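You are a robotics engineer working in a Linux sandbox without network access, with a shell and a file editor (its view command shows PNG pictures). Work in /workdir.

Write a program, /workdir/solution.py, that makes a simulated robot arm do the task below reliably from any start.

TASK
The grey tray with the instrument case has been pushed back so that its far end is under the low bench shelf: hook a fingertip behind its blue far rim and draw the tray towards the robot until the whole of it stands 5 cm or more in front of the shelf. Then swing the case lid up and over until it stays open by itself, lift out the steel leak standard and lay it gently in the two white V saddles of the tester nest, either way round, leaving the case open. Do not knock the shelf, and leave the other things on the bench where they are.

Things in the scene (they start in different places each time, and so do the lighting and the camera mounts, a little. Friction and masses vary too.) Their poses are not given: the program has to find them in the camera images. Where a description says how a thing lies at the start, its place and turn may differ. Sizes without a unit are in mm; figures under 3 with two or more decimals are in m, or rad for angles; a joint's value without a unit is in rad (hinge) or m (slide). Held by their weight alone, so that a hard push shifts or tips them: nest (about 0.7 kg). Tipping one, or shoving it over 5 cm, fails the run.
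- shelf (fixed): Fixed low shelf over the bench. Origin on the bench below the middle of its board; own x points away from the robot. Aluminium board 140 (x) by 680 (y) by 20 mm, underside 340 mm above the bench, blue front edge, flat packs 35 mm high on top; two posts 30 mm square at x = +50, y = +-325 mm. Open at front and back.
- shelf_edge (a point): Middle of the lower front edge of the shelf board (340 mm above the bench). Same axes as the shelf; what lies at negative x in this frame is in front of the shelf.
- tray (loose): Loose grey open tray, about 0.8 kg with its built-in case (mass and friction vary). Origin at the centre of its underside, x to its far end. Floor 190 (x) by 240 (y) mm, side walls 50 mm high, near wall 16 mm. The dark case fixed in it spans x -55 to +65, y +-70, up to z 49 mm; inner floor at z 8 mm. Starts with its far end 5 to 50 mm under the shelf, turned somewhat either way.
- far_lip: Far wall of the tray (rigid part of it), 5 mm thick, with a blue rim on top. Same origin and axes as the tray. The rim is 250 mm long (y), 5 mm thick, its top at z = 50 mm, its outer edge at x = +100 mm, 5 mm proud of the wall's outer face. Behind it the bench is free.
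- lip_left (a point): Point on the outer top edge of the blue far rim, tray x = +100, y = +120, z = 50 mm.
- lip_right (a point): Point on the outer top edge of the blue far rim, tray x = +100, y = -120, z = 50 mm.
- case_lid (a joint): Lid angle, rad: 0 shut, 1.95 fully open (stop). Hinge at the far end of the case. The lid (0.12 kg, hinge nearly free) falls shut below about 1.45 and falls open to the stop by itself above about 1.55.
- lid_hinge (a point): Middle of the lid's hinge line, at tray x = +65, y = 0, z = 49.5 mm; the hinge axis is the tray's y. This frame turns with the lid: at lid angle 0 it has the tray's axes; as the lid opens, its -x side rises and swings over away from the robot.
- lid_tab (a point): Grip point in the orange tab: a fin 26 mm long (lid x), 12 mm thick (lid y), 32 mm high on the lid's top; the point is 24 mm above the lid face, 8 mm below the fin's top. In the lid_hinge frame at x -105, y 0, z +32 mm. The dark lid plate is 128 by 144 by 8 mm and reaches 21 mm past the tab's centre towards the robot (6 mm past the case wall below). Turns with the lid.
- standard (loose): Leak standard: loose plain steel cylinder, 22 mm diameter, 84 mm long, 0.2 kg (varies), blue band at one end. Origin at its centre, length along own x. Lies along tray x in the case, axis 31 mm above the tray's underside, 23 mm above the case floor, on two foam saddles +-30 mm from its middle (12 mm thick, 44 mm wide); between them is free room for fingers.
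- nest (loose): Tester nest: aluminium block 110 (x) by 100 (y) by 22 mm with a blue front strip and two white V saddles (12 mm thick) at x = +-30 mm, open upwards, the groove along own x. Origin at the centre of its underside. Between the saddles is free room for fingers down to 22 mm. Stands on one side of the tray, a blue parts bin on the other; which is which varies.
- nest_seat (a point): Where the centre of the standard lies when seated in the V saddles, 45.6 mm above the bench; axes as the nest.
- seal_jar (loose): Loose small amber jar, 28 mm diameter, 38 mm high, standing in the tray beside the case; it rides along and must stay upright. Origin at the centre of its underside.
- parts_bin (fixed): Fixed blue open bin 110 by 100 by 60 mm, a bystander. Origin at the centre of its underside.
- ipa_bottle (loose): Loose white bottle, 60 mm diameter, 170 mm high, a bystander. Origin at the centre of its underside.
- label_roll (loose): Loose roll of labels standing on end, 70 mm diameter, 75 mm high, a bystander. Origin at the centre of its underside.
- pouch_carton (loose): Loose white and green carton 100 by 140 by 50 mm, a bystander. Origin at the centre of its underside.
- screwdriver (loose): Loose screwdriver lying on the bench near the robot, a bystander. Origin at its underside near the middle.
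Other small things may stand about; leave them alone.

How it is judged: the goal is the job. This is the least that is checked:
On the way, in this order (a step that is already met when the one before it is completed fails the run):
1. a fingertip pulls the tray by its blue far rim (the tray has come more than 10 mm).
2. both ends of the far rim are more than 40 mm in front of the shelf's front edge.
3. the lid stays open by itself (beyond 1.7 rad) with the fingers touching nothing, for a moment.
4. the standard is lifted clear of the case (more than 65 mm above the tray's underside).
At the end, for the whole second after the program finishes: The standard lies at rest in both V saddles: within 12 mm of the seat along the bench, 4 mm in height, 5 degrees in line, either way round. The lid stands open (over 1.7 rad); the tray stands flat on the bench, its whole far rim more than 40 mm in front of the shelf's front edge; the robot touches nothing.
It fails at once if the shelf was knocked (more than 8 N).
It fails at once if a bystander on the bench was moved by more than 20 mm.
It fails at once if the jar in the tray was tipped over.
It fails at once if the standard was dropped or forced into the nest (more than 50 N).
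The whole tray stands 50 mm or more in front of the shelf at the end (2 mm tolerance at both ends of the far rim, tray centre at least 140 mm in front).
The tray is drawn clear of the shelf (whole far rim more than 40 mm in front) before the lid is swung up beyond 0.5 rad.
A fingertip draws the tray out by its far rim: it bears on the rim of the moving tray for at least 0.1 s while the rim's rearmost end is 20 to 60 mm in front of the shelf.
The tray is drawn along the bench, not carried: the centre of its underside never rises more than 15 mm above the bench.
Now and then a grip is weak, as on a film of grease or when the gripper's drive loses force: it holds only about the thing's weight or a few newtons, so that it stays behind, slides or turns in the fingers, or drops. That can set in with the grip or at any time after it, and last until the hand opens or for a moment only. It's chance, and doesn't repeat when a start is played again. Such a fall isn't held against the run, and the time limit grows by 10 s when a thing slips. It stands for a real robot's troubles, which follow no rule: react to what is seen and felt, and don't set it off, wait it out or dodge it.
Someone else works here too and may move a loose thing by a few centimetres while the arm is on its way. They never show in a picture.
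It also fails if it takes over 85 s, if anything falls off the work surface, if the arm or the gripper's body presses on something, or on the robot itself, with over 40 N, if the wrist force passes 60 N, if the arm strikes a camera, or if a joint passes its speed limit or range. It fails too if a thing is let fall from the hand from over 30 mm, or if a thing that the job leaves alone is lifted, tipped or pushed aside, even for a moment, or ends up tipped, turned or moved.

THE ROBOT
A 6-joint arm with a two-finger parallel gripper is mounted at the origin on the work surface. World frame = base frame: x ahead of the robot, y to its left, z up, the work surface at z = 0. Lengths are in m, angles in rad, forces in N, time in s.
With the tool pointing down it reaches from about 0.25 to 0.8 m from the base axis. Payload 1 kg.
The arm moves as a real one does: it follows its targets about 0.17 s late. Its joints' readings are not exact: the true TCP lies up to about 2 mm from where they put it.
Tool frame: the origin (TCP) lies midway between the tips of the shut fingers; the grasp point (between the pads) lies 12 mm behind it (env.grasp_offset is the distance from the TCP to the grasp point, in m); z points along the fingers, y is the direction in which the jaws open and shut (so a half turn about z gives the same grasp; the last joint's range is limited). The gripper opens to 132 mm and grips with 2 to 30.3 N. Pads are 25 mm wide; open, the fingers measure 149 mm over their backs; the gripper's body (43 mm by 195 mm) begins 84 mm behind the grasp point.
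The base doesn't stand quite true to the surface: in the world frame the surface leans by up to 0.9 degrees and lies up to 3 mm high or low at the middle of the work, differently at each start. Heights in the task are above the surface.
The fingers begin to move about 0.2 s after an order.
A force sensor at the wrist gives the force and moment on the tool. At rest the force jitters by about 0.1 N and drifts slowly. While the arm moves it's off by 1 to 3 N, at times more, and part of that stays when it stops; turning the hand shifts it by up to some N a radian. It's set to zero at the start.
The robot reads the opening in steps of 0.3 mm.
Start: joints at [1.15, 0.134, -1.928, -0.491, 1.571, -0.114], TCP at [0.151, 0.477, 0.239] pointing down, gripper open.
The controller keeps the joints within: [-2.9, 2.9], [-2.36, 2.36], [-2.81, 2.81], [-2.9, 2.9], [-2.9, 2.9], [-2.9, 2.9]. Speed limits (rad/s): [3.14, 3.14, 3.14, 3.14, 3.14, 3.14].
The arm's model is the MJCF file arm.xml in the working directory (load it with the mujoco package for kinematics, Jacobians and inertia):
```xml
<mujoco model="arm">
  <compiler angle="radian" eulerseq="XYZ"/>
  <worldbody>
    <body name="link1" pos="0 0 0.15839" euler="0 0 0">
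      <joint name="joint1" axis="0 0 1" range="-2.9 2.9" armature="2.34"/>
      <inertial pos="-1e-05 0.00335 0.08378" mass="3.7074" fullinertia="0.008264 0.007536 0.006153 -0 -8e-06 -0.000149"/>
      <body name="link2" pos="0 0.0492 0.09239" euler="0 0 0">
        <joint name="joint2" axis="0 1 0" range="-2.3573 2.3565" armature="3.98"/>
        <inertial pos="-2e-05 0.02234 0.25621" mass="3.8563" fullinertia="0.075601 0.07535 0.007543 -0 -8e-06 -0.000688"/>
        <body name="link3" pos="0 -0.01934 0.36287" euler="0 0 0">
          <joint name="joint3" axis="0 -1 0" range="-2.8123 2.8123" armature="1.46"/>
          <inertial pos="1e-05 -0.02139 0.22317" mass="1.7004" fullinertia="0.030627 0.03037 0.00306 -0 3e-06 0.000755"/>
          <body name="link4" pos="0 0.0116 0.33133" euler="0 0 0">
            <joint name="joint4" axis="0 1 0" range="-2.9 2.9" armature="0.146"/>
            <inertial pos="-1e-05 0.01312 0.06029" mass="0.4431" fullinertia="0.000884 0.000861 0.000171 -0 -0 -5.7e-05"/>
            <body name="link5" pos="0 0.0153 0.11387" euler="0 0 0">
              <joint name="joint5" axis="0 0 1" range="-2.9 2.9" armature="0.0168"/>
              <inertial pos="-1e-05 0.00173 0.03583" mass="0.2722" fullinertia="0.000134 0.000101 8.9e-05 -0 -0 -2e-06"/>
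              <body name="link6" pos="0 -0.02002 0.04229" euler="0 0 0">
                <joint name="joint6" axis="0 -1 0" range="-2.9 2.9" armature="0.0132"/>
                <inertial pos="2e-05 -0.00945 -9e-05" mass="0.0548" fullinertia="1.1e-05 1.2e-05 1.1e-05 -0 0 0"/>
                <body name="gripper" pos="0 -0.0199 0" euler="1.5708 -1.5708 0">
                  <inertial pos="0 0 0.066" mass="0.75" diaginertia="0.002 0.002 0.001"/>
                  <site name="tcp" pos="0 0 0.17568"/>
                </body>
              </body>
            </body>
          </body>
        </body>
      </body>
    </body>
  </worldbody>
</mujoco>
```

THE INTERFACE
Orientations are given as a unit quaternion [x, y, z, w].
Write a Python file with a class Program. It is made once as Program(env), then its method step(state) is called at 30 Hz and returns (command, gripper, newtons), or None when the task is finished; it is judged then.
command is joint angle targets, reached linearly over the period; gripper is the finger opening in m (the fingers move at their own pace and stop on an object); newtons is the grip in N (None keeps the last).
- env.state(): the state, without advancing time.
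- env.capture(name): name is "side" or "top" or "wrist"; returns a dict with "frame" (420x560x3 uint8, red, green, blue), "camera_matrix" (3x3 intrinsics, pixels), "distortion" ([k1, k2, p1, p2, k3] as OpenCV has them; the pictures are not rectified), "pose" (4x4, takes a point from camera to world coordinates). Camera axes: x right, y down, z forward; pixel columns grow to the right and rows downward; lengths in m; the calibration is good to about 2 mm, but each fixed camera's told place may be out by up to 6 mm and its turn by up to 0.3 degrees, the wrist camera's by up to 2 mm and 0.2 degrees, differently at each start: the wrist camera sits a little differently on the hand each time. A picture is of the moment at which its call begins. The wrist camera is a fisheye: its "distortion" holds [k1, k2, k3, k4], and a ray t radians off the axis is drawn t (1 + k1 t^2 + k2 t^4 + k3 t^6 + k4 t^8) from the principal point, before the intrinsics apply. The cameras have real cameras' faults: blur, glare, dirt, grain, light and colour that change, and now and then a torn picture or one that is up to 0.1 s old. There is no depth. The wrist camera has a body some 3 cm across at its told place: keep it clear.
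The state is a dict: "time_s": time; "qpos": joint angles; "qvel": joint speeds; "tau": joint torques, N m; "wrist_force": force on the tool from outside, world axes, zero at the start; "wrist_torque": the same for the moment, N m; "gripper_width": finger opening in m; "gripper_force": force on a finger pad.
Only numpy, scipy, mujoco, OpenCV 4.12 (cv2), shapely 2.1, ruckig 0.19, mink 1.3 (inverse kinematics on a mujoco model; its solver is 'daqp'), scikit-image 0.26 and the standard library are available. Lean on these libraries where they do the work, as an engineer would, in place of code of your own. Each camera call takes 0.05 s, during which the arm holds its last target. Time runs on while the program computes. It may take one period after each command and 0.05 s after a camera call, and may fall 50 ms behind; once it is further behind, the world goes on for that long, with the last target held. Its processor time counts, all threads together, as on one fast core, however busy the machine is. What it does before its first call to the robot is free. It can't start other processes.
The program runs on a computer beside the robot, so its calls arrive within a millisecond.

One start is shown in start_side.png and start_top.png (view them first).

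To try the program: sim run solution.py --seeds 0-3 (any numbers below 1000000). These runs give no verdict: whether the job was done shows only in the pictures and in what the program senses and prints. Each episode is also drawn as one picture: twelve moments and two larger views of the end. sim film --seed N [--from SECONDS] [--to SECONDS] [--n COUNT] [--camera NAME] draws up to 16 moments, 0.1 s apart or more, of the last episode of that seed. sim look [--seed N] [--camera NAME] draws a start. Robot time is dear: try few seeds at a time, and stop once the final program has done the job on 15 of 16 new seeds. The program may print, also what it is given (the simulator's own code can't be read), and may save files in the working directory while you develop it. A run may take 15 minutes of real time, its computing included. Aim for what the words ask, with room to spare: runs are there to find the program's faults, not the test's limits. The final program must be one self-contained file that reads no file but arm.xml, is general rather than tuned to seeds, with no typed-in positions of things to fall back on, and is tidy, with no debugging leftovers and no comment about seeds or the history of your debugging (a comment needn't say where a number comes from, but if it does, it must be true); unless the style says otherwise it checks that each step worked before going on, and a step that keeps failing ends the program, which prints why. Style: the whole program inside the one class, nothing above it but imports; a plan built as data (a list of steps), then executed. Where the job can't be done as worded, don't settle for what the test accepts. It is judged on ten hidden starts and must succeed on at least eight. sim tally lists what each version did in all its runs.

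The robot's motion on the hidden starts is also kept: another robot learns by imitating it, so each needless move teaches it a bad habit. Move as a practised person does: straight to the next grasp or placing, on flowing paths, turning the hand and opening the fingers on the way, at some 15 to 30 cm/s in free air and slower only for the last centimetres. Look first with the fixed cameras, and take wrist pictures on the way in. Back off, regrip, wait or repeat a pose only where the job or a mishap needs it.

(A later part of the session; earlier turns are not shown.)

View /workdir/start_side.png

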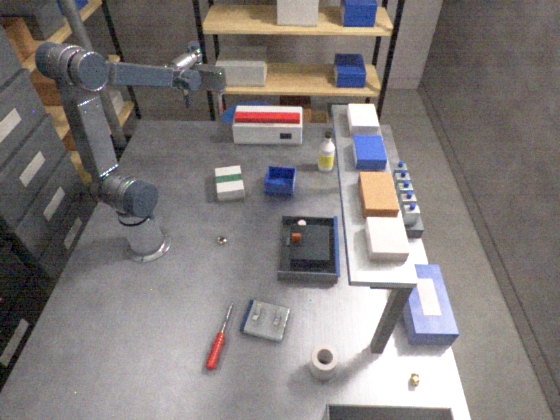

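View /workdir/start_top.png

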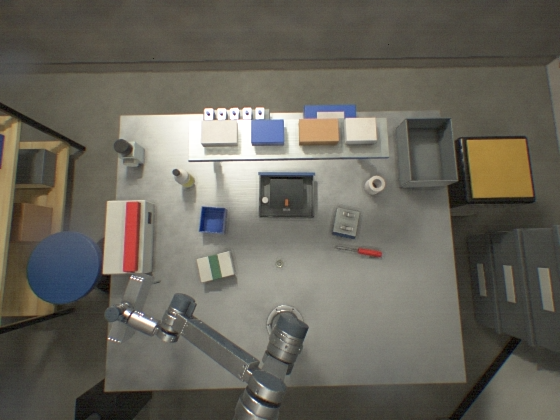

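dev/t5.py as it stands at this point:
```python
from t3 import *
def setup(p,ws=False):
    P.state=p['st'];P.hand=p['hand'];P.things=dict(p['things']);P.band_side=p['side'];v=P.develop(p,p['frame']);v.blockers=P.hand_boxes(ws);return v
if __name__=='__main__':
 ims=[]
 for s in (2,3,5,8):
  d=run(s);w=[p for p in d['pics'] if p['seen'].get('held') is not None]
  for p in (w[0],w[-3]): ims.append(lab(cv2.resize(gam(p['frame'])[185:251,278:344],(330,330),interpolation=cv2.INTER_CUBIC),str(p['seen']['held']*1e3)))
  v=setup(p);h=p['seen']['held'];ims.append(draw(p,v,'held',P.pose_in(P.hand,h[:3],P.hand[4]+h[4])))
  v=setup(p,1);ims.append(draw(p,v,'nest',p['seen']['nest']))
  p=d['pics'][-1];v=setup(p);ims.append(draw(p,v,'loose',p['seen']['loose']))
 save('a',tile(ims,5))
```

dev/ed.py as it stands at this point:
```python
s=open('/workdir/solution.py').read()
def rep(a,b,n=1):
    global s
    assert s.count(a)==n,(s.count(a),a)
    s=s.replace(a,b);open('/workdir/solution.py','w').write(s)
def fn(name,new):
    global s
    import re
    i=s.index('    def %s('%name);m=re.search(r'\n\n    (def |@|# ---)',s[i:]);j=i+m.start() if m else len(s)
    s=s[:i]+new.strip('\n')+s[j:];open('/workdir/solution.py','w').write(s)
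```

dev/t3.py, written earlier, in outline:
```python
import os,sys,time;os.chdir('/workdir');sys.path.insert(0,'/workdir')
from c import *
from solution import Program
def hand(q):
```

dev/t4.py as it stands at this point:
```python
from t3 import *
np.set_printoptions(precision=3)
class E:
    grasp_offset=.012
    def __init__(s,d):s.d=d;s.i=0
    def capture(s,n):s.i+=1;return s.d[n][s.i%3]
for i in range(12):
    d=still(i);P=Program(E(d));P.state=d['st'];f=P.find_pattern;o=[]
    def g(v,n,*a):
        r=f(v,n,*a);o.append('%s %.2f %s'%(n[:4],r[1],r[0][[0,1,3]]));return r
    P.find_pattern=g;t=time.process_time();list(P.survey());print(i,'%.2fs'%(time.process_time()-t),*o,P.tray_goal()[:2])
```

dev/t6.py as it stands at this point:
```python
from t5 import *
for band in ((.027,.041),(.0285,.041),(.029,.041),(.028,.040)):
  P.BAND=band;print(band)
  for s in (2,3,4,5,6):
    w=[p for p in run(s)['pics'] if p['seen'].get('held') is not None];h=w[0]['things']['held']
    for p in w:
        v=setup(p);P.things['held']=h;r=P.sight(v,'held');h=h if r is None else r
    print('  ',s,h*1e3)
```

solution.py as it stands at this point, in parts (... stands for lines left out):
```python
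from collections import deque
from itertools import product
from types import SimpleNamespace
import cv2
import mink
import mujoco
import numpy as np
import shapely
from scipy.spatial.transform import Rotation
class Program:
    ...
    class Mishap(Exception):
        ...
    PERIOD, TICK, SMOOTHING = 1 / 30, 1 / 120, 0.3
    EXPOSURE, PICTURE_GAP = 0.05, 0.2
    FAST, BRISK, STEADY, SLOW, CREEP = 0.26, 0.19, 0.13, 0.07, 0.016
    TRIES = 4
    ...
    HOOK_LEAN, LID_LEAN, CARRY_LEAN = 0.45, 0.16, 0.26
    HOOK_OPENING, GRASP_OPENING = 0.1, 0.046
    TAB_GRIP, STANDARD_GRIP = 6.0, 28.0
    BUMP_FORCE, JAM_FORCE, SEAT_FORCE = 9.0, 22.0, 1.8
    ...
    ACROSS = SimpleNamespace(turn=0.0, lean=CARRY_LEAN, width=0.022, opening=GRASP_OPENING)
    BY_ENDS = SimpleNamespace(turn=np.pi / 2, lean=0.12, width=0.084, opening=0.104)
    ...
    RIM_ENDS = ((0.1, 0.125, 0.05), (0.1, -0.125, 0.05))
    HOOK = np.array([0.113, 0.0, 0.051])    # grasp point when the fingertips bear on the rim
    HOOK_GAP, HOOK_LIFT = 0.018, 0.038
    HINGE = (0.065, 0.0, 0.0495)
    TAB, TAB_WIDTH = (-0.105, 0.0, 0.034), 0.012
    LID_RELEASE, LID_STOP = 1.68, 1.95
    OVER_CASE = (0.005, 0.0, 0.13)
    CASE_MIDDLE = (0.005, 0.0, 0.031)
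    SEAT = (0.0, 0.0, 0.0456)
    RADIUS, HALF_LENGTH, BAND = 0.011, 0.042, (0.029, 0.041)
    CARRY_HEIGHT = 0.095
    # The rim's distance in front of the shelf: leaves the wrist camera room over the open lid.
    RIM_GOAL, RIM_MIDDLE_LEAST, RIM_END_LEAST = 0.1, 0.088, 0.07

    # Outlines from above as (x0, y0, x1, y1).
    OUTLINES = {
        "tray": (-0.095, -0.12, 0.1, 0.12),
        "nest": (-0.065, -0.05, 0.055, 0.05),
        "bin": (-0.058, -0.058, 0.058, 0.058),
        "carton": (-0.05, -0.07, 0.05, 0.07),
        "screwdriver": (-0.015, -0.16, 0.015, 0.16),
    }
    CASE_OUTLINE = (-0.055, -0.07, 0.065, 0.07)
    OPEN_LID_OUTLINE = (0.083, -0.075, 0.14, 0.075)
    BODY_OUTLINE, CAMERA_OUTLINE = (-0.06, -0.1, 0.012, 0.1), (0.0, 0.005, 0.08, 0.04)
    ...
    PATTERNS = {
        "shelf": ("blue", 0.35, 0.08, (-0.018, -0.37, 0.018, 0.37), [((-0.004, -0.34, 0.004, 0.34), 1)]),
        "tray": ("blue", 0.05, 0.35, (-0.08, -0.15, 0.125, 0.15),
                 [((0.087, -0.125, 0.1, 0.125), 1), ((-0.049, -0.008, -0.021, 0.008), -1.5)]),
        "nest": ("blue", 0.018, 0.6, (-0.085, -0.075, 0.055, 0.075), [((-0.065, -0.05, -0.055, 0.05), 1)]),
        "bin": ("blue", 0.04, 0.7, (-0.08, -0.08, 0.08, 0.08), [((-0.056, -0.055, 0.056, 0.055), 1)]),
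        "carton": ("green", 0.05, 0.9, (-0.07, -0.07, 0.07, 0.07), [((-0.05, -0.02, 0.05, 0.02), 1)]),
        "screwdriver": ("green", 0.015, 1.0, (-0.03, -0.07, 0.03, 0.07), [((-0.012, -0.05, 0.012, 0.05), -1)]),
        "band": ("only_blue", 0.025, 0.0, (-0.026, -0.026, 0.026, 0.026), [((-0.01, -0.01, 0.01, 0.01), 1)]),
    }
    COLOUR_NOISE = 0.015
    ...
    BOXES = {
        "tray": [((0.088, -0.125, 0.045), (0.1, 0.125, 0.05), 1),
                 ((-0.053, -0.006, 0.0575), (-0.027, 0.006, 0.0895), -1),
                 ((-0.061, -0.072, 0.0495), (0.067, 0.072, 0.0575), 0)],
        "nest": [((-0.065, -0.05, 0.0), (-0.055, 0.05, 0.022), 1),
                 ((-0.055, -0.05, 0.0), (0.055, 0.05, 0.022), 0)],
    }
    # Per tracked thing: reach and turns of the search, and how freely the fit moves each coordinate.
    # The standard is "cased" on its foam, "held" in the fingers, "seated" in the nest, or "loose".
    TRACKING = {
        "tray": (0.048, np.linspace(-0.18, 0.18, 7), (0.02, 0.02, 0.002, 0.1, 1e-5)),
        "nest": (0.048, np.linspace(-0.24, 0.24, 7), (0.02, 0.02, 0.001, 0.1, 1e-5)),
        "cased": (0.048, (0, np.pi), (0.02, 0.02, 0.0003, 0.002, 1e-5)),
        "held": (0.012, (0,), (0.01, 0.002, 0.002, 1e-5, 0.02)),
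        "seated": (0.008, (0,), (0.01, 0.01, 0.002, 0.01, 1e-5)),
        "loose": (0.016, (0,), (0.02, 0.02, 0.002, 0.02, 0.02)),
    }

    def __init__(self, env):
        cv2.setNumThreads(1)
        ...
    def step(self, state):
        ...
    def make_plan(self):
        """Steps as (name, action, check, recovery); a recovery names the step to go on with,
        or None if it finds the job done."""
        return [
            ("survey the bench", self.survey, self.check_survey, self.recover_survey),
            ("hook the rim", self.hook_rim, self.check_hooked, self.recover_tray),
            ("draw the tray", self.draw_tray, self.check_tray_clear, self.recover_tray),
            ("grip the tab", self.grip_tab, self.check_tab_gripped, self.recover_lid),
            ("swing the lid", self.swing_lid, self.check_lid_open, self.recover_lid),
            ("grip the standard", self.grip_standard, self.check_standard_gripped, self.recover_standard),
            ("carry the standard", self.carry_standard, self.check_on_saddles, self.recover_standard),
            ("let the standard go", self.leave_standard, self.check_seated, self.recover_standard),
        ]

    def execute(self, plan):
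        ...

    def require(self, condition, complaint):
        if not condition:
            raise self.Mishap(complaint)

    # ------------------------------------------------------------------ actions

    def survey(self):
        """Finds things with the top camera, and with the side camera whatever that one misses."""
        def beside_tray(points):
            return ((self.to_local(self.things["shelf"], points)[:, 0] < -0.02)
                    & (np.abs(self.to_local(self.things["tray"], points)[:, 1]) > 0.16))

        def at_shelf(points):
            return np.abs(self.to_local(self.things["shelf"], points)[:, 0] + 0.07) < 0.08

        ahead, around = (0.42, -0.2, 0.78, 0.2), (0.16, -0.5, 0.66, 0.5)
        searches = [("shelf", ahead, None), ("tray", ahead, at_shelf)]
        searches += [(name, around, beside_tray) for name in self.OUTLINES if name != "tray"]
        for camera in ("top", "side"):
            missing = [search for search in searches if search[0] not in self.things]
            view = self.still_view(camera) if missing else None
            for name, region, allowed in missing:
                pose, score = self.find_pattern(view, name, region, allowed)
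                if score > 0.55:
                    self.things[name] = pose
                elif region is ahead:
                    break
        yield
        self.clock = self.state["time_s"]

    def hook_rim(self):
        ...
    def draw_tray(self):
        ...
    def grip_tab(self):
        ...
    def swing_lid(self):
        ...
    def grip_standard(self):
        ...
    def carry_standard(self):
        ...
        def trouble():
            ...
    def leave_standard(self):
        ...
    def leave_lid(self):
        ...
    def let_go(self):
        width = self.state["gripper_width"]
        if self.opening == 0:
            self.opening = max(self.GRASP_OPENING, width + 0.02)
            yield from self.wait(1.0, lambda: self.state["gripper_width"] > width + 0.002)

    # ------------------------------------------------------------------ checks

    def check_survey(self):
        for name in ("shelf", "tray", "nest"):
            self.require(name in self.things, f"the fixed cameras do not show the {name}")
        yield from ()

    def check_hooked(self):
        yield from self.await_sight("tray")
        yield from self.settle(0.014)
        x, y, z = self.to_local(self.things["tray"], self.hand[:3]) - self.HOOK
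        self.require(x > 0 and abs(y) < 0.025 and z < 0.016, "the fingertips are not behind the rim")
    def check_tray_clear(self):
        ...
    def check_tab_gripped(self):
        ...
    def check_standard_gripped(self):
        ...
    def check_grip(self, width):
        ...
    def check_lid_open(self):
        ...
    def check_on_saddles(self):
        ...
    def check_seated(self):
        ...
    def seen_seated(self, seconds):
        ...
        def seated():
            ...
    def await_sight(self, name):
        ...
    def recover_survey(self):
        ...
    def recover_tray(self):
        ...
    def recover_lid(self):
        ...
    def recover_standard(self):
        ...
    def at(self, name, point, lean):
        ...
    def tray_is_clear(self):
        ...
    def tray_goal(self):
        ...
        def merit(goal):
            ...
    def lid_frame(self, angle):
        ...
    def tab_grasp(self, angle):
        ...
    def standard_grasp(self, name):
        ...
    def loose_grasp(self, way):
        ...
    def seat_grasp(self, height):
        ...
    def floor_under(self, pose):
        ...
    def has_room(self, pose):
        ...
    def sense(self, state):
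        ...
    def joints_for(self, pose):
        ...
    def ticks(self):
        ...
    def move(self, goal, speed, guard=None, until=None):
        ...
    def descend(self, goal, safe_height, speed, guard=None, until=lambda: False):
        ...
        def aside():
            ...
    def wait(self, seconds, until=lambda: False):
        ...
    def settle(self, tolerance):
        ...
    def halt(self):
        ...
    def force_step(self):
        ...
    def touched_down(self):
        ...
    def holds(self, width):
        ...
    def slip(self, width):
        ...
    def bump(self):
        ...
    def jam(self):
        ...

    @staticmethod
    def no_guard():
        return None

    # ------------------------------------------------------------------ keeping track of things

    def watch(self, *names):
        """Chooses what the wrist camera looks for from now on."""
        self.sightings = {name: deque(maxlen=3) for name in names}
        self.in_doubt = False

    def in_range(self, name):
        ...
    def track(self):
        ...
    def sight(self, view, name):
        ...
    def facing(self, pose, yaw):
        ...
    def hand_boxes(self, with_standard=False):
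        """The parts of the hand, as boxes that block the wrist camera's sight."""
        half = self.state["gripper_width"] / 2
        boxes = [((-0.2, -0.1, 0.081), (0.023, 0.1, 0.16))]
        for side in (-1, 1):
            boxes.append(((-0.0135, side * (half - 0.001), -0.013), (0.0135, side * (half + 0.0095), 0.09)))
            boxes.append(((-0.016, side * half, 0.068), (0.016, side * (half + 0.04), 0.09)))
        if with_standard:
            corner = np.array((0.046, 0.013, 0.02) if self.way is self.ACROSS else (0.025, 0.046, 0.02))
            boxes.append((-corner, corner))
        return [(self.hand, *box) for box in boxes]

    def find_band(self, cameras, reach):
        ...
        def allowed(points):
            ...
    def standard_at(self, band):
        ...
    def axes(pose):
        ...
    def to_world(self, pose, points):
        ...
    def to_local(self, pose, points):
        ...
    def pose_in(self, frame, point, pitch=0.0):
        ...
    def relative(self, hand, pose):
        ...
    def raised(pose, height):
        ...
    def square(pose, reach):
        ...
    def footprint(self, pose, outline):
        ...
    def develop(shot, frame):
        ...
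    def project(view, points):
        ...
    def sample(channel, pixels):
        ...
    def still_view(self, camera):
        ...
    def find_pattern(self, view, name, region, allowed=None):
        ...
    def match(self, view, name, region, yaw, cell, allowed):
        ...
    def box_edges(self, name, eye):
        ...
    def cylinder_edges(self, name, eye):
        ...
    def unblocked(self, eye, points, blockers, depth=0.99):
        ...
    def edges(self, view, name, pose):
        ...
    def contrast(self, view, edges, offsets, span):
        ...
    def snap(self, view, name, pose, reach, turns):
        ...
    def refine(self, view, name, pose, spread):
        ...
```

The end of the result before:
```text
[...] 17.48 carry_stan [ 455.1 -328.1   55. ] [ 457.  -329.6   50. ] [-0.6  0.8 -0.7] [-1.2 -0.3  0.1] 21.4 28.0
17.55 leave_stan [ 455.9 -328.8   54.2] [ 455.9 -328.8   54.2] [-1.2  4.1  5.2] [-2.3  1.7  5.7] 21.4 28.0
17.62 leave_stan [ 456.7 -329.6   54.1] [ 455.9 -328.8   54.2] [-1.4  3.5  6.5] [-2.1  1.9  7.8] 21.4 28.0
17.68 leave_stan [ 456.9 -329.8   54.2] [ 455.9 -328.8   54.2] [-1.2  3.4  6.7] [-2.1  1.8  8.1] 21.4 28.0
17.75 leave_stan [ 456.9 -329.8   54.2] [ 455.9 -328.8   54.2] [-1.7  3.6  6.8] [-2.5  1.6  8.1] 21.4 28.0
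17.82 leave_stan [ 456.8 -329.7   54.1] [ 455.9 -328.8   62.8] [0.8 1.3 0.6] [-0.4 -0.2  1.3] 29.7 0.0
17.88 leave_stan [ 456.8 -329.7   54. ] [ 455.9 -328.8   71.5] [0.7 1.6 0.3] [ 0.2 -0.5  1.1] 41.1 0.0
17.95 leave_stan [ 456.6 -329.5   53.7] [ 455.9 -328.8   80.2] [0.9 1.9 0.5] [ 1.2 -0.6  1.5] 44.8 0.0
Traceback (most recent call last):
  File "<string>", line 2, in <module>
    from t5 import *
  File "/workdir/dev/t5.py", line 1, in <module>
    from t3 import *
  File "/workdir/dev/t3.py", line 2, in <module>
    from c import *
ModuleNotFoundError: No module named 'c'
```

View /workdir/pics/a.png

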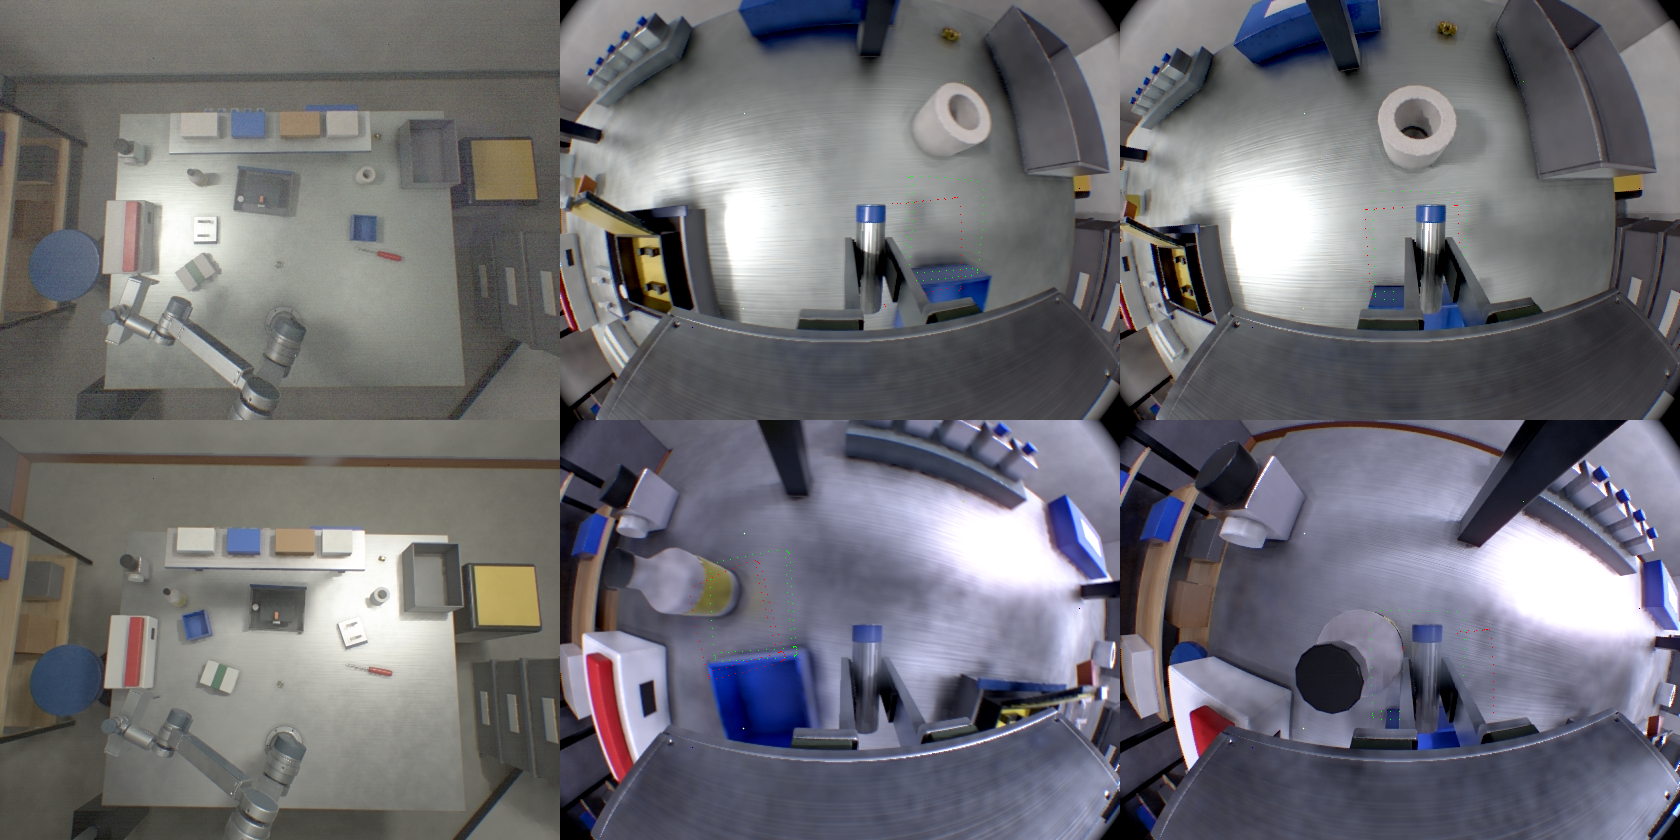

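```bash
cd /workdir/dev; export PYTHONPATH=/workdir/dev; python -c "
from t5 import *
for s in range(2,16):
  try:L=run(s)['log']
  except: continue
  print(s,[(round(l['time_s'],2),round(l['gripper_force'],1)) for l in L if (l['ph']=='carry_standard' and l['gripper_force']<26) or (l['ph']=='swing_lid' and l['gripper_width']<.013 and l['gripper_force']<5.5)][:4])
d=run(12);w=[p for p in d['pics'] if 12.4<p['st']['time_s']]
save('a',tile([lab(cv2.resize(gam(p['frame'])[175:325,255:365],None,fx=3,fy=3,interpolation=cv2.INTER_CUBIC),'%.2f'%p['st']['time_s']) for p in [w[k] for k in (0,1,3,4,6,9,11,12,-2,-1)]],5))"
```

View /workdir/pics/a.png

```text
Traceback (most recent call last):
  File "<string>", line 2, in <module>
    from t5 import *
  File "/workdir/dev/t5.py", line 1, in <module>
    from t3 import *
  File "/workdir/dev/t3.py", line 2, in <module>
    from c import *
  File "/workdir/dev/c.py", line 1, in <module>
    import numpy as np, pickle, cv2, mujoco
ModuleNotFoundError: No module named 'cv2'
```

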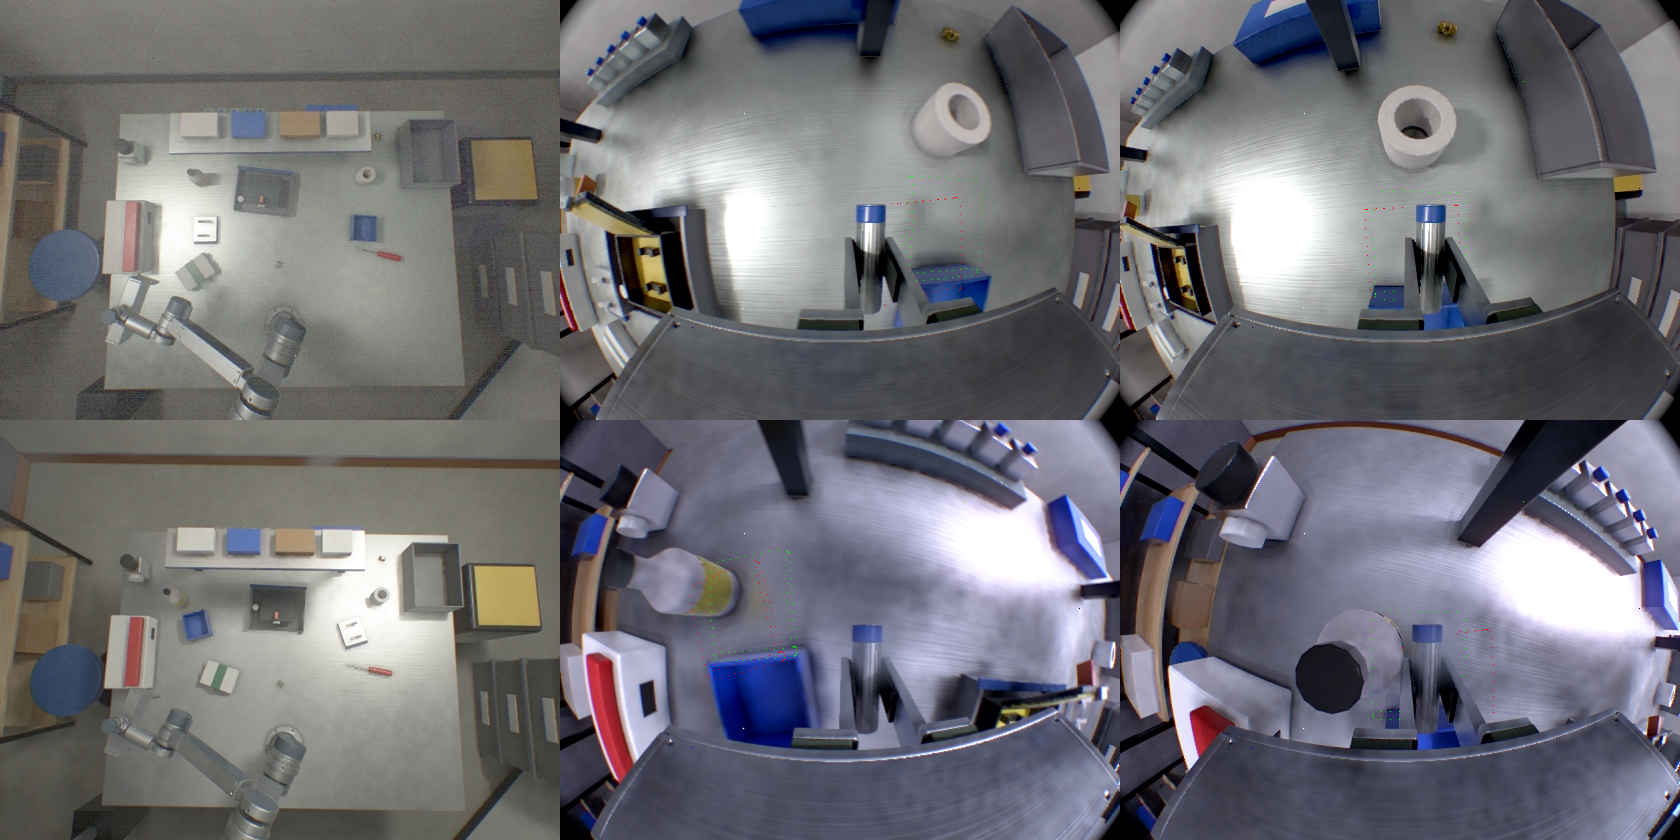

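```bash
cd /workdir/dev; cat > t8.py <<'E'
from t5 import *
for s in range(2,16):
  try:L=run(s)['log']
  except: continue
  print(s,[(round(l['time_s'],2),round(l['gripper_force'],1)) for l in L if (l['ph']=='carry_standard' and l['gripper_force']<26) or (l['ph']=='swing_lid' and l['gripper_width']<.013 and l['gripper_force']<5.5)][:4])
d=run(12);w=[p for p in d['pics'] if 12.4<p['st']['time_s']]
save('h',tile([lab(cv2.resize(gam(p['frame'])[175:325,255:365],None,fx=3,fy=3,interpolation=cv2.INTER_CUBIC),'%.2f'%p['st']['time_s']) for p in [w[k] for k in (0,1,3,4,6,9,11,12,-2,-1)]],5))
E
python t8.py
```

View /workdir/pics/h.png

```text
2 []
3 []
4 []
5 []
6 [(9.71, 0.0), (9.74, 0.0), (21.26, 13.6), (21.29, 9.9)]
7 [(13.67, 0.0), (13.7, 0.0), (13.73, 0.0), (13.77, 0.0)]
8 [(15.02, 0.0), (15.05, 0.0), (15.08, 0.0), (15.12, 0.0)]
10 [(14.62, 0.0), (14.65, 0.0), (14.68, 0.0), (14.72, 0.0)]
11 [(15.84, 0.0), (15.88, 0.0), (15.91, 0.0), (15.94, 0.0)]
12 [(14.23, 14.8), (14.27, 11.5), (14.3, 10.8)]
13 []
14 []
15 []
```

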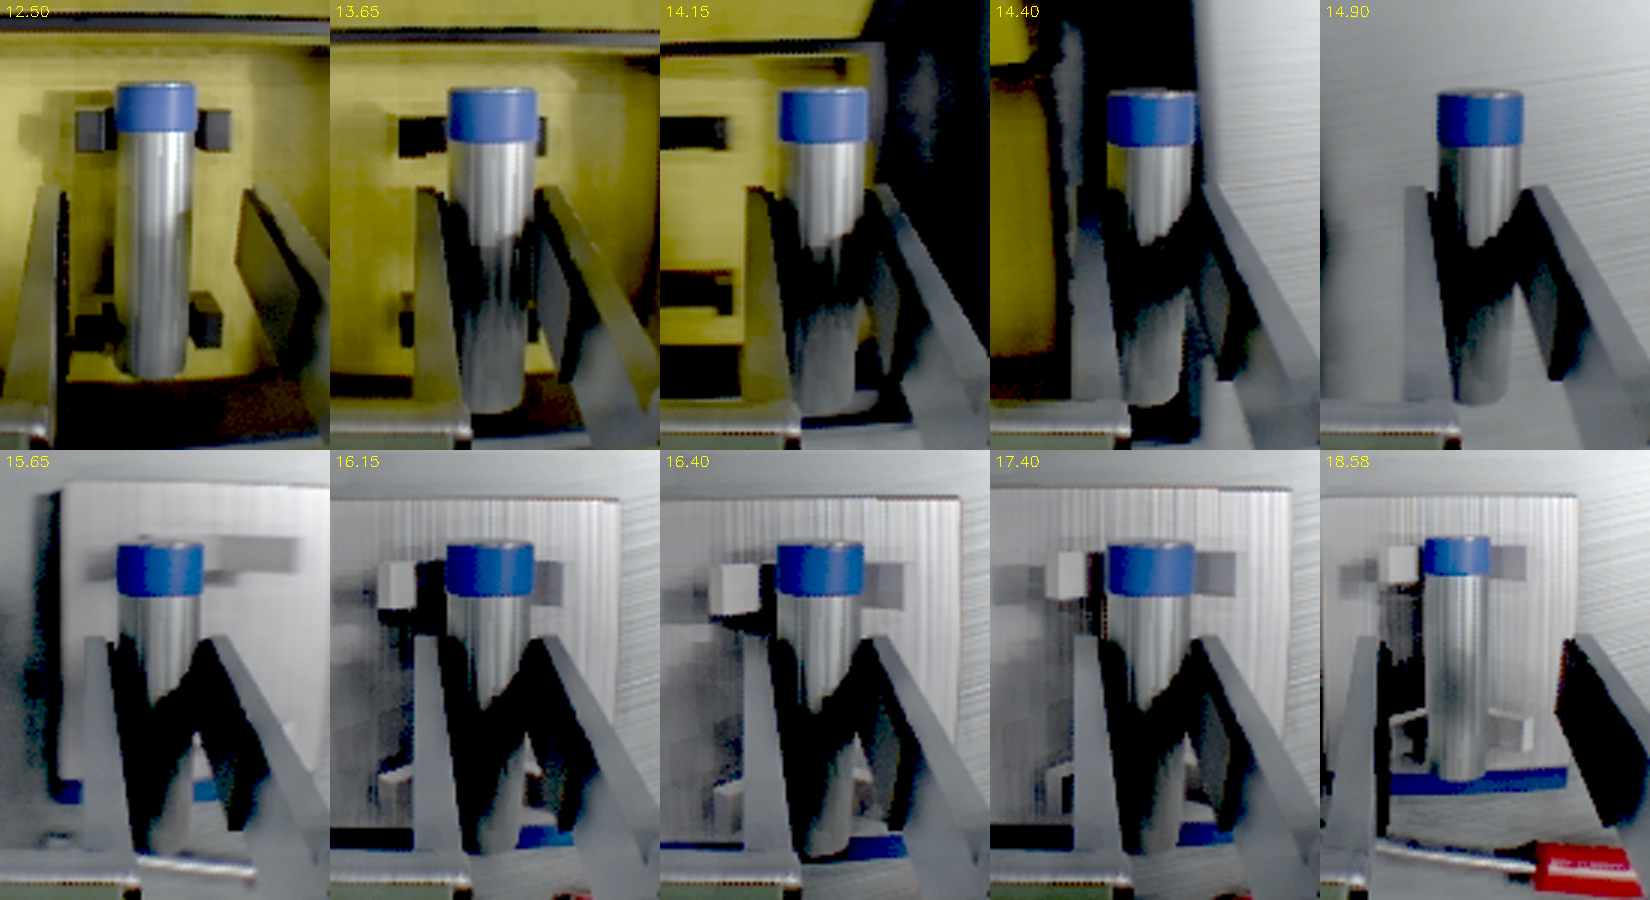

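```bash
cd /workdir/dev; python - <<'E'
from ed import *
rep("((-0.2, -0.1, 0.081), (0.023, 0.1, 0.16))","((-0.2, -0.1, 0.087), (0.0215, 0.1, 0.16))")
rep("(0.01, 0.002, 0.002, 1e-5, 0.02)","(0.01, 0.002, 0.004, 1e-5, 0.06)")
fn("survey",'''
    def survey(self):
        """Finds the things by their colour patterns in the fixed cameras."""
        top, side = self.still_view("top"), self.still_view("side")
        self.require(self.locate("shelf", (top, side), self.AHEAD), "the shelf is not seen")
        edge = self.things["shelf"][0]
        self.require(self.locate("tray", (top, side), (edge - 0.15, -0.25, edge, 0.25)), "the tray is not seen")
        for name in ("bin", "carton", "screwdriver"):
            self.locate(name, (top, side), self.BENCH, self.beside_tray)
        self.locate_nest((top, side))
        yield
        self.clock = self.state["time_s"]
''')
fn("check_survey",'''
    def check_survey(self):
        self.require("nest" in self.things, "the nest is not seen")
        yield from ()
''')
rep("    # Outlines from above as (x0, y0, x1, y1).\n","    # Regions searched within the arm's reach, and outlines from above, as (x0, y0, x1, y1).\n    AHEAD, BENCH = (0.42, -0.2, 0.8, 0.2), (0.18, -0.5, 0.7, 0.5)\n")
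rep("    def watch(self, *names):",'''    def locate(self, name, views, region, allowed=None):
        """Notes a thing's pose from the first view that shows it well, or else from the best."""
        found = []
        for view in views:
            found.append(self.find_pattern(view, name, region, allowed))
            if found[-1][1] > 0.65:
                break
        pose, score = max(found, key=lambda pair: pair[1])
        if score > 0.45:
            self.things[name] = pose
        return score > 0.45

    def locate_nest(self, views):
        """Its blue strip may be faint, so each view's best guess is tested on the edges in all."""
        def opposite_bin(points):
            across = points[:, 1] - self.things["tray"][1]
            bin_across = self.things.get("bin", self.things["tray"])[1] - self.things["tray"][1]
            return self.beside_tray(points) & (across * bin_across <= 0)

        def evidence(pose):
            return np.mean([self.snap(view, "nest", pose, 0.016, (0,))[1] for view in views])

        best = max((self.find_pattern(view, "nest", self.BENCH, opposite_bin)[0] for view in views), key=evidence)
        if evidence(best) > 0.3:
            self.things["nest"] = best

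    def beside_tray(self, points):
        return ((self.to_local(self.things["shelf"], points)[:, 0] < -0.02)
                & (np.abs(self.to_local(self.things["tray"], points)[:, 1]) > 0.16))

    def watch(self, *names):''')
E
cat > t4.py <<'E'
from t3 import *
np.set_printoptions(precision=2)
class E:
    grasp_offset=.012
    def __init__(s,d):s.d=d;s.i=0
    def capture(s,n):s.i+=1;return s.d[n][s.i%3]
ims=[]
for i in [k for k in range(45) if k!=12]:
    d=still(i);P=Program(E(d));P.state=d['st'];f=P.find_pattern;o=[];V=[P.still_view(n) for n in('top','side')]
    def g(v,n,*a):
        r=f(v,n,*a);o.append('%s %.2f'%(n[:3],r[1])+(' %s %s'%(r[0][:2],np.array([P.snap(w,'nest',r[0],.016,(0,))[1] for w in V])) if n=='nest' else ''));return r
    P.find_pattern=g;list(P.survey());G=P.tray_goal();print(i,*o,'%.3f under %.3f dy %.3f'%(P.things['shelf'][0],P.things['tray'][0]+.1-P.things['shelf'][0],G[1]-P.things['tray'][1]))
    im=ortho(d['top'][0],.03,.15,.8,-.5,.5,.003,gam(d['top'][0]['frame']))
    for n,p in list(P.things.items())+[('tray',G)]:
        if n in P.OUTLINES:
            xy=np.array(P.footprint(p,P.OUTLINES[n]).exterior.coords);cv2.polylines(im,[np.int32(np.c_[(.5-xy[:,1])/.003,(.8-xy[:,0])/.003])],1,(255,0,0) if n=='nest' else (0,255,0))
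    if i>12:ims.append(lab(im,str(i)))
save('s',tile(ims,5))
E
OMP_NUM_THREADS=1 python t4.py; cat > t6.py <<'E'
from t5 import *
for s in (2,3,4,5,6,12,13,14):
    w=[p for p in run(s)['pics'] if 'held' in p['seen']];h=w[0]['things']['held'];o=[]
    for p in w[:15]:
        v=setup(p);P.things['held']=h;r=P.sight(v,'held');h=h if r is None else r;o.append('%d/%d'%(h[2]*1e3,h[4]*1e3+260) if r is not None else '-')
    print(s,*o)
E
python t6.py
```

View /workdir/pics/s.png

```text
0 she 0.91 tra 0.85 bin 0.88 car 0.62 car 0.84 scr 0.98 nes 0.87 [ 0.45 -0.27] [0.66 0.61] nes 0.71 [ 0.45 -0.28] [0.6  0.59] 0.626 under 0.032 dy -0.014
1 she 0.93 tra 0.90 bin 0.97 car 0.94 scr 0.98 nes 0.88 [0.44 0.29] [0.56 0.6 ] nes 0.85 [0.45 0.27] [0.46 0.62] 0.662 under 0.020 dy -0.004
2 she 0.83 tra 0.89 bin 0.96 car 0.94 scr 0.98 nes 0.74 [0.5  0.31] [0.48 0.41] nes 0.56 [0.5  0.32] [0.46 0.39] 0.634 under 0.030 dy 0.011
3 she 0.75 tra 0.89 bin 0.72 car 0.92 scr 0.98 nes 0.91 [ 0.44 -0.3 ] [0.67 0.7 ] nes 0.94 [ 0.44 -0.31] [0.65 0.69] 0.614 under 0.021 dy 0.003
4 she 0.90 tra 0.91 bin 0.94 car 0.93 scr 0.97 nes 0.88 [0.52 0.32] [0.69 0.59] nes 0.81 [0.52 0.32] [0.66 0.58] 0.660 under 0.027 dy 0.007
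5 she 0.93 tra 0.91 bin 0.91 car 0.85 scr 0.98 nes 0.92 [ 0.5  -0.33] [0.71 0.68] nes 0.88 [ 0.5  -0.34] [0.68 0.68] 0.616 under 0.020 dy -0.036
6 she 0.88 tra 0.88 bin 0.94 car 0.94 scr 0.97 nes 0.88 [ 0.48 -0.38] [0.56 0.63] nes 0.90 [ 0.49 -0.38] [0.54 0.65] 0.638 under 0.032 dy -0.008
7 she 0.78 tra 0.88 bin 0.93 car 0.93 scr 0.98 nes 0.90 [ 0.51 -0.35] [0.53 0.67] nes 0.96 [ 0.51 -0.35] [0.52 0.66] 0.654 under 0.022 dy -0.019
8 she 0.90 tra 0.84 bin 0.94 car 0.93 scr 0.97 nes 0.86 [0.49 0.31] [0.57 0.62] nes 0.88 [0.49 0.29] [0.51 0.62] 0.660 under 0.030 dy -0.002
9 she 0.90 tra 0.90 bin 0.97 car 0.82 scr 0.97 nes 0.86 [0.47 0.35] [0.57 0.47] nes 0.71 [0.45 0.33] [0.52 0.48] 0.652 under 0.027 dy -0.011
10 she 0.93 tra 0.89 bin 0.95 car 0.93 scr 0.98 nes 0.87 [ 0.41 -0.28] [0.65 0.47] nes 0.57 [ 0.41 -0.27] [0.63 0.47] 0.666 under 0.025 dy 0.012
11 she 0.85 tra 0.84 bin 0.97 car 0.87 scr 0.94 nes 0.86 [ 0.49 -0.37] [0.53 0.64] nes 0.95 [ 0.5  -0.38] [0.51 0.66] 0.608 under 0.021 dy -0.025
13 she 0.86 tra 0.83 bin 0.97 car 0.83 scr 0.97 nes 0.48 [0.41 0.35] [0.41 0.41] nes 0.55 [0.25 0.37] [0.44 0.47] 0.658 under 0.017 dy -0.018
14 she 0.77 tra 0.85 bin 0.95 car 0.90 scr 0.97 nes 0.88 [0.44 0.34] [0.59 0.55] nes 0.87 [0.44 0.31] [0.5  0.57] 0.642 under 0.025 dy 0.012
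15 she 0.83 tra 0.87 bin 0.95 car 0.95 scr 0.97 nes 0.63 [ 0.48 -0.29] [0.4  0.69] nes 0.97 [ 0.48 -0.3 ] [0.39 0.71] 0.654 under 0.026 dy -0.009
16 she 0.90 tra 0.90 bin 0.94 car 0.93 scr 0.97 nes 0.91 [0.5  0.31] [0.64 0.71] nes 0.86 [0.5 0.3] [0.61 0.69] 0.646 under 0.027 dy 0.009
17 she 0.93 tra 0.91 bin 0.96 car 0.84 scr 0.98 nes 0.88 [ 0.44 -0.3 ] [0.65 0.53] nes 0.46 [ 0.45 -0.31] [0.6  0.53] 0.650 under 0.024 dy 0.006
18 she 0.87 tra 0.89 bin 0.98 car 0.94 scr 0.98 nes 0.88 [ 0.51 -0.33] [0.63 0.65] nes 0.88 [ 0.51 -0.33] [0.64 0.64] 0.606 under 0.040 dy 0.007
19 she 0.85 tra 0.91 bin 0.97 car 0.94 scr 0.95 nes 0.63 [ 0.42 -0.29] [0.5  0.75] nes 0.97 [ 0.42 -0.3 ] [0.5  0.75] 0.618 under 0.026 dy -0.005
20 she 0.86 tra 0.88 bin 0.95 car 0.93 scr 0.97 nes 0.88 [0.44 0.33] [0.55 0.6 ] nes 0.80 [0.44 0.32] [0.52 0.59] 0.636 under 0.027 dy 0.025
21 she 0.77 tra 0.89 bin 0.96 car 0.95 scr 0.98 nes 0.89 [0.49 0.28] [0.57 0.5 ] nes 0.86 [0.48 0.26] [0.52 0.53] 0.628 under 0.022 dy -0.001
22 she 0.73 tra 0.88 bin 0.95 car 0.93 scr 0.96 nes 0.89 [0.45 0.32] [0.54 0.66] nes 0.88 [0.45 0.31] [0.53 0.63] 0.666 under 0.019 dy -0.012
23 she 0.71 tra 0.69 bin 0.95 car 0.94 scr 0.97 nes 0.77 [ 0.44 -0.29] [0.49 0.68] nes 0.94 [ 0.44 -0.28] [0.48 0.7 ] 0.660 under 0.030 dy 0.001
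24 she 0.84 tra 0.91 bin 0.97 car 0.93 scr 0.76 nes 0.63 [0.49 0.3 ] [0.45 0.43] nes 0.66 [0.49 0.28] [0.42 0.46] 0.634 under 0.028 dy 0.004
25 she 0.75 tra 0.85 bin 0.94 car 0.95 scr 0.95 nes 0.87 [0.4  0.29] [0.59 0.62] nes 0.87 [0.41 0.3 ] [0.53 0.63] 0.622 under 0.010 dy 0.035
26 she 0.91 tra 0.88 bin 0.96 car 0.94 scr 0.98 nes 0.86 [ 0.48 -0.34] [0.64 0.68] nes 0.93 [ 0.49 -0.35] [0.63 0.72] 0.624 under 0.033 dy -0.009
27 she 0.66 tra 0.87 bin 0.94 car 0.94 scr 0.98 nes 0.88 [ 0.43 -0.36] [0.48 0.65] nes 0.92 [ 0.43 -0.36] [0.48 0.68] 0.664 under 0.030 dy -0.006
28 she 0.78 tra 0.85 bin 0.96 car 0.93 scr 0.96 nes 0.85 [0.45 0.33] [0.42 0.56] nes 0.73 [0.46 0.31] [0.35 0.56] 0.624 under 0.017 dy -0.012
29 she 0.66 tra 0.84 bin 0.94 car 0.94 scr 0.99 nes 0.67 [0.48 0.31] [0.43 0.62] nes 0.81 [0.49 0.29] [0.39 0.6 ] 0.620 under 0.018 dy 0.019
30 she 0.90 tra 0.92 bin 0.87 car 0.94 scr 0.97 nes 0.92 [0.49 0.31] [0.62 0.64] nes 0.85 [0.5  0.29] [0.56 0.61] 0.624 under 0.033 dy -0.021
31 she 0.86 tra 0.88 bin 0.96 car 0.93 scr 0.98 nes 0.90 [ 0.45 -0.3 ] [0.54 0.6 ] nes 0.92 [ 0.44 -0.31] [0.5  0.64] 0.650 under 0.033 dy 0.018
32 she 0.83 tra 0.85 bin 0.78 car 0.75 scr 0.98 nes 0.89 [ 0.49 -0.34] [0.61 0.61] nes 0.85 [ 0.49 -0.35] [0.58 0.61] 0.644 under 0.030 dy -0.023
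33 she 0.92 tra 0.89 bin 0.97 car 0.92 scr 0.98 nes 0.89 [0.42 0.33] [0.67 0.62] nes 0.85 [0.42 0.32] [0.57 0.61] 0.646 under 0.022 dy 0.011
34 she 0.72 tra 0.89 bin 0.97 car 0.94 scr 0.97 nes 0.70 [ 0.46 -0.36] [0.54 0.67] nes 0.93 [ 0.46 -0.36] [0.53 0.67] 0.602 under 0.021 dy -0.043
35 she 0.91 tra 0.91 bin 0.96 car 0.94 scr 0.97 nes 0.86 [ 0.48 -0.33] [0.63 0.71] nes 0.93 [ 0.47 -0.33] [0.62 0.72] 0.624 under 0.020 dy 0.012
36 she 0.75 tra 0.87 bin 0.95 car 0.92 scr 0.98 nes 0.87 [0.53 0.37] [0.54 0.61] nes 0.84 [0.53 0.37] [0.53 0.61] 0.658 under 0.020 dy -0.004
37 she 0.86 tra 0.92 bin 0.96 car 0.75 scr 0.98 nes 0.00 [-0.11  0.09] [0.32 0.25] nes 0.53 [0.43 0.35] [0.22 0.62] 0.620 under 0.024 dy 0.004
38 she 0.67 tra 0.85 bin 0.92 car 0.94 scr 0.97 nes 0.88 [ 0.42 -0.36] [0.56 0.71] nes 0.96 [ 0.42 -0.35] [0.56 0.71] 0.632 under 0.032 dy 0.028
39 she 0.78 tra 0.77 bin 0.83 car 0.45 car 0.73 scr 0.93 nes 0.87 [0.47 0.33] [0.59 0.59] nes 0.82 [0.47 0.32] [0.57 0.58] 0.622 under 0.030 dy -0.022
40 she 0.91 tra 0.91 bin 0.94 car 0.90 scr 0.98 nes 0.89 [ 0.45 -0.32] [0.65 0.6 ] nes 0.83 [ 0.47 -0.32] [0.61 0.64] 0.666 under 0.024 dy -0.010
41 she 0.80 tra 0.48 tra 0.80 bin 0.95 car 0.83 scr 0.97 nes 0.83 [0.44 0.37] [0.58 0.62] nes 0.81 [0.44 0.35] [0.42 0.63] 0.632 under 0.032 dy -0.017
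42 she 0.72 tra 0.91 bin 0.96 car 0.95 scr 0.97 nes 0.86 [0.44 0.26] [0.51 0.59] nes 0.83 [0.44 0.25] [0.49 0.6 ] 0.656 under 0.016 dy -0.013
43 she 0.92 tra 0.91 bin 0.95 car 0.95 scr 0.98 nes 0.86 [ 0.5  -0.32] [0.6  0.73] nes 0.85 [ 0.5  -0.33] [0.58 0.73] 0.642 under 0.031 dy 0.028
44 she 0.88 tra 0.85 bin 0.96 car 0.92 scr 0.98 nes 0.76 [0.44 0.36] [0.57 0.49] nes 0.84 [0.44 0.34] [0.47 0.52] 0.652 under 0.022 dy 0.002
2 0/6 5/-54 5/-61 5/-63 0/-32 0/-4 0/7 0/18 0/12 0/5 -1/-10 -1/-20 -1/-29
3 -1/6 0/-11 1/-46 2/-80 -2/-7 -2/-5 -2/-4 -2/-7 -2/0 -2/-7 -2/-14 -2/-28 0/-52
4 0/-22 0/-35 0/-37 4/-100 0/-43 -1/-28 -1/-26 -1/-31 -1/-40 -1/-31 0/-32 -1/-39 0/-50 2/-84
5 -4/19 0/5 0/3 4/-92 5/-95 1/-26 0/12 0/22 0/25 0/28 0/36 1/39 1/46 1/48 2/48
6 0/27 0/50 0/59 0/30 0/47 0/56 0/46 0/33 0/23 0/26 0/47 0/55 0/58 -1/-2
12 0/39 3/14 5/-31 -4/50 -3/74 -3/84 -3/86 -2/95 -2/77 -3/79 -3/83 0/45 -2/60 -3/76 -4/72
13 1/10 4/-17 5/-25 5/-78 0/-8 0/-8 0/-10 0/-7 0/-7 0/-20 -1/-4 0/3 0/7 0/7 0/10
14 0/36 4/-33 1/2 0/20 0/22 -1/24 0/23 0/23 0/30 0/26 0/27 0/25 0/23 0/3
```

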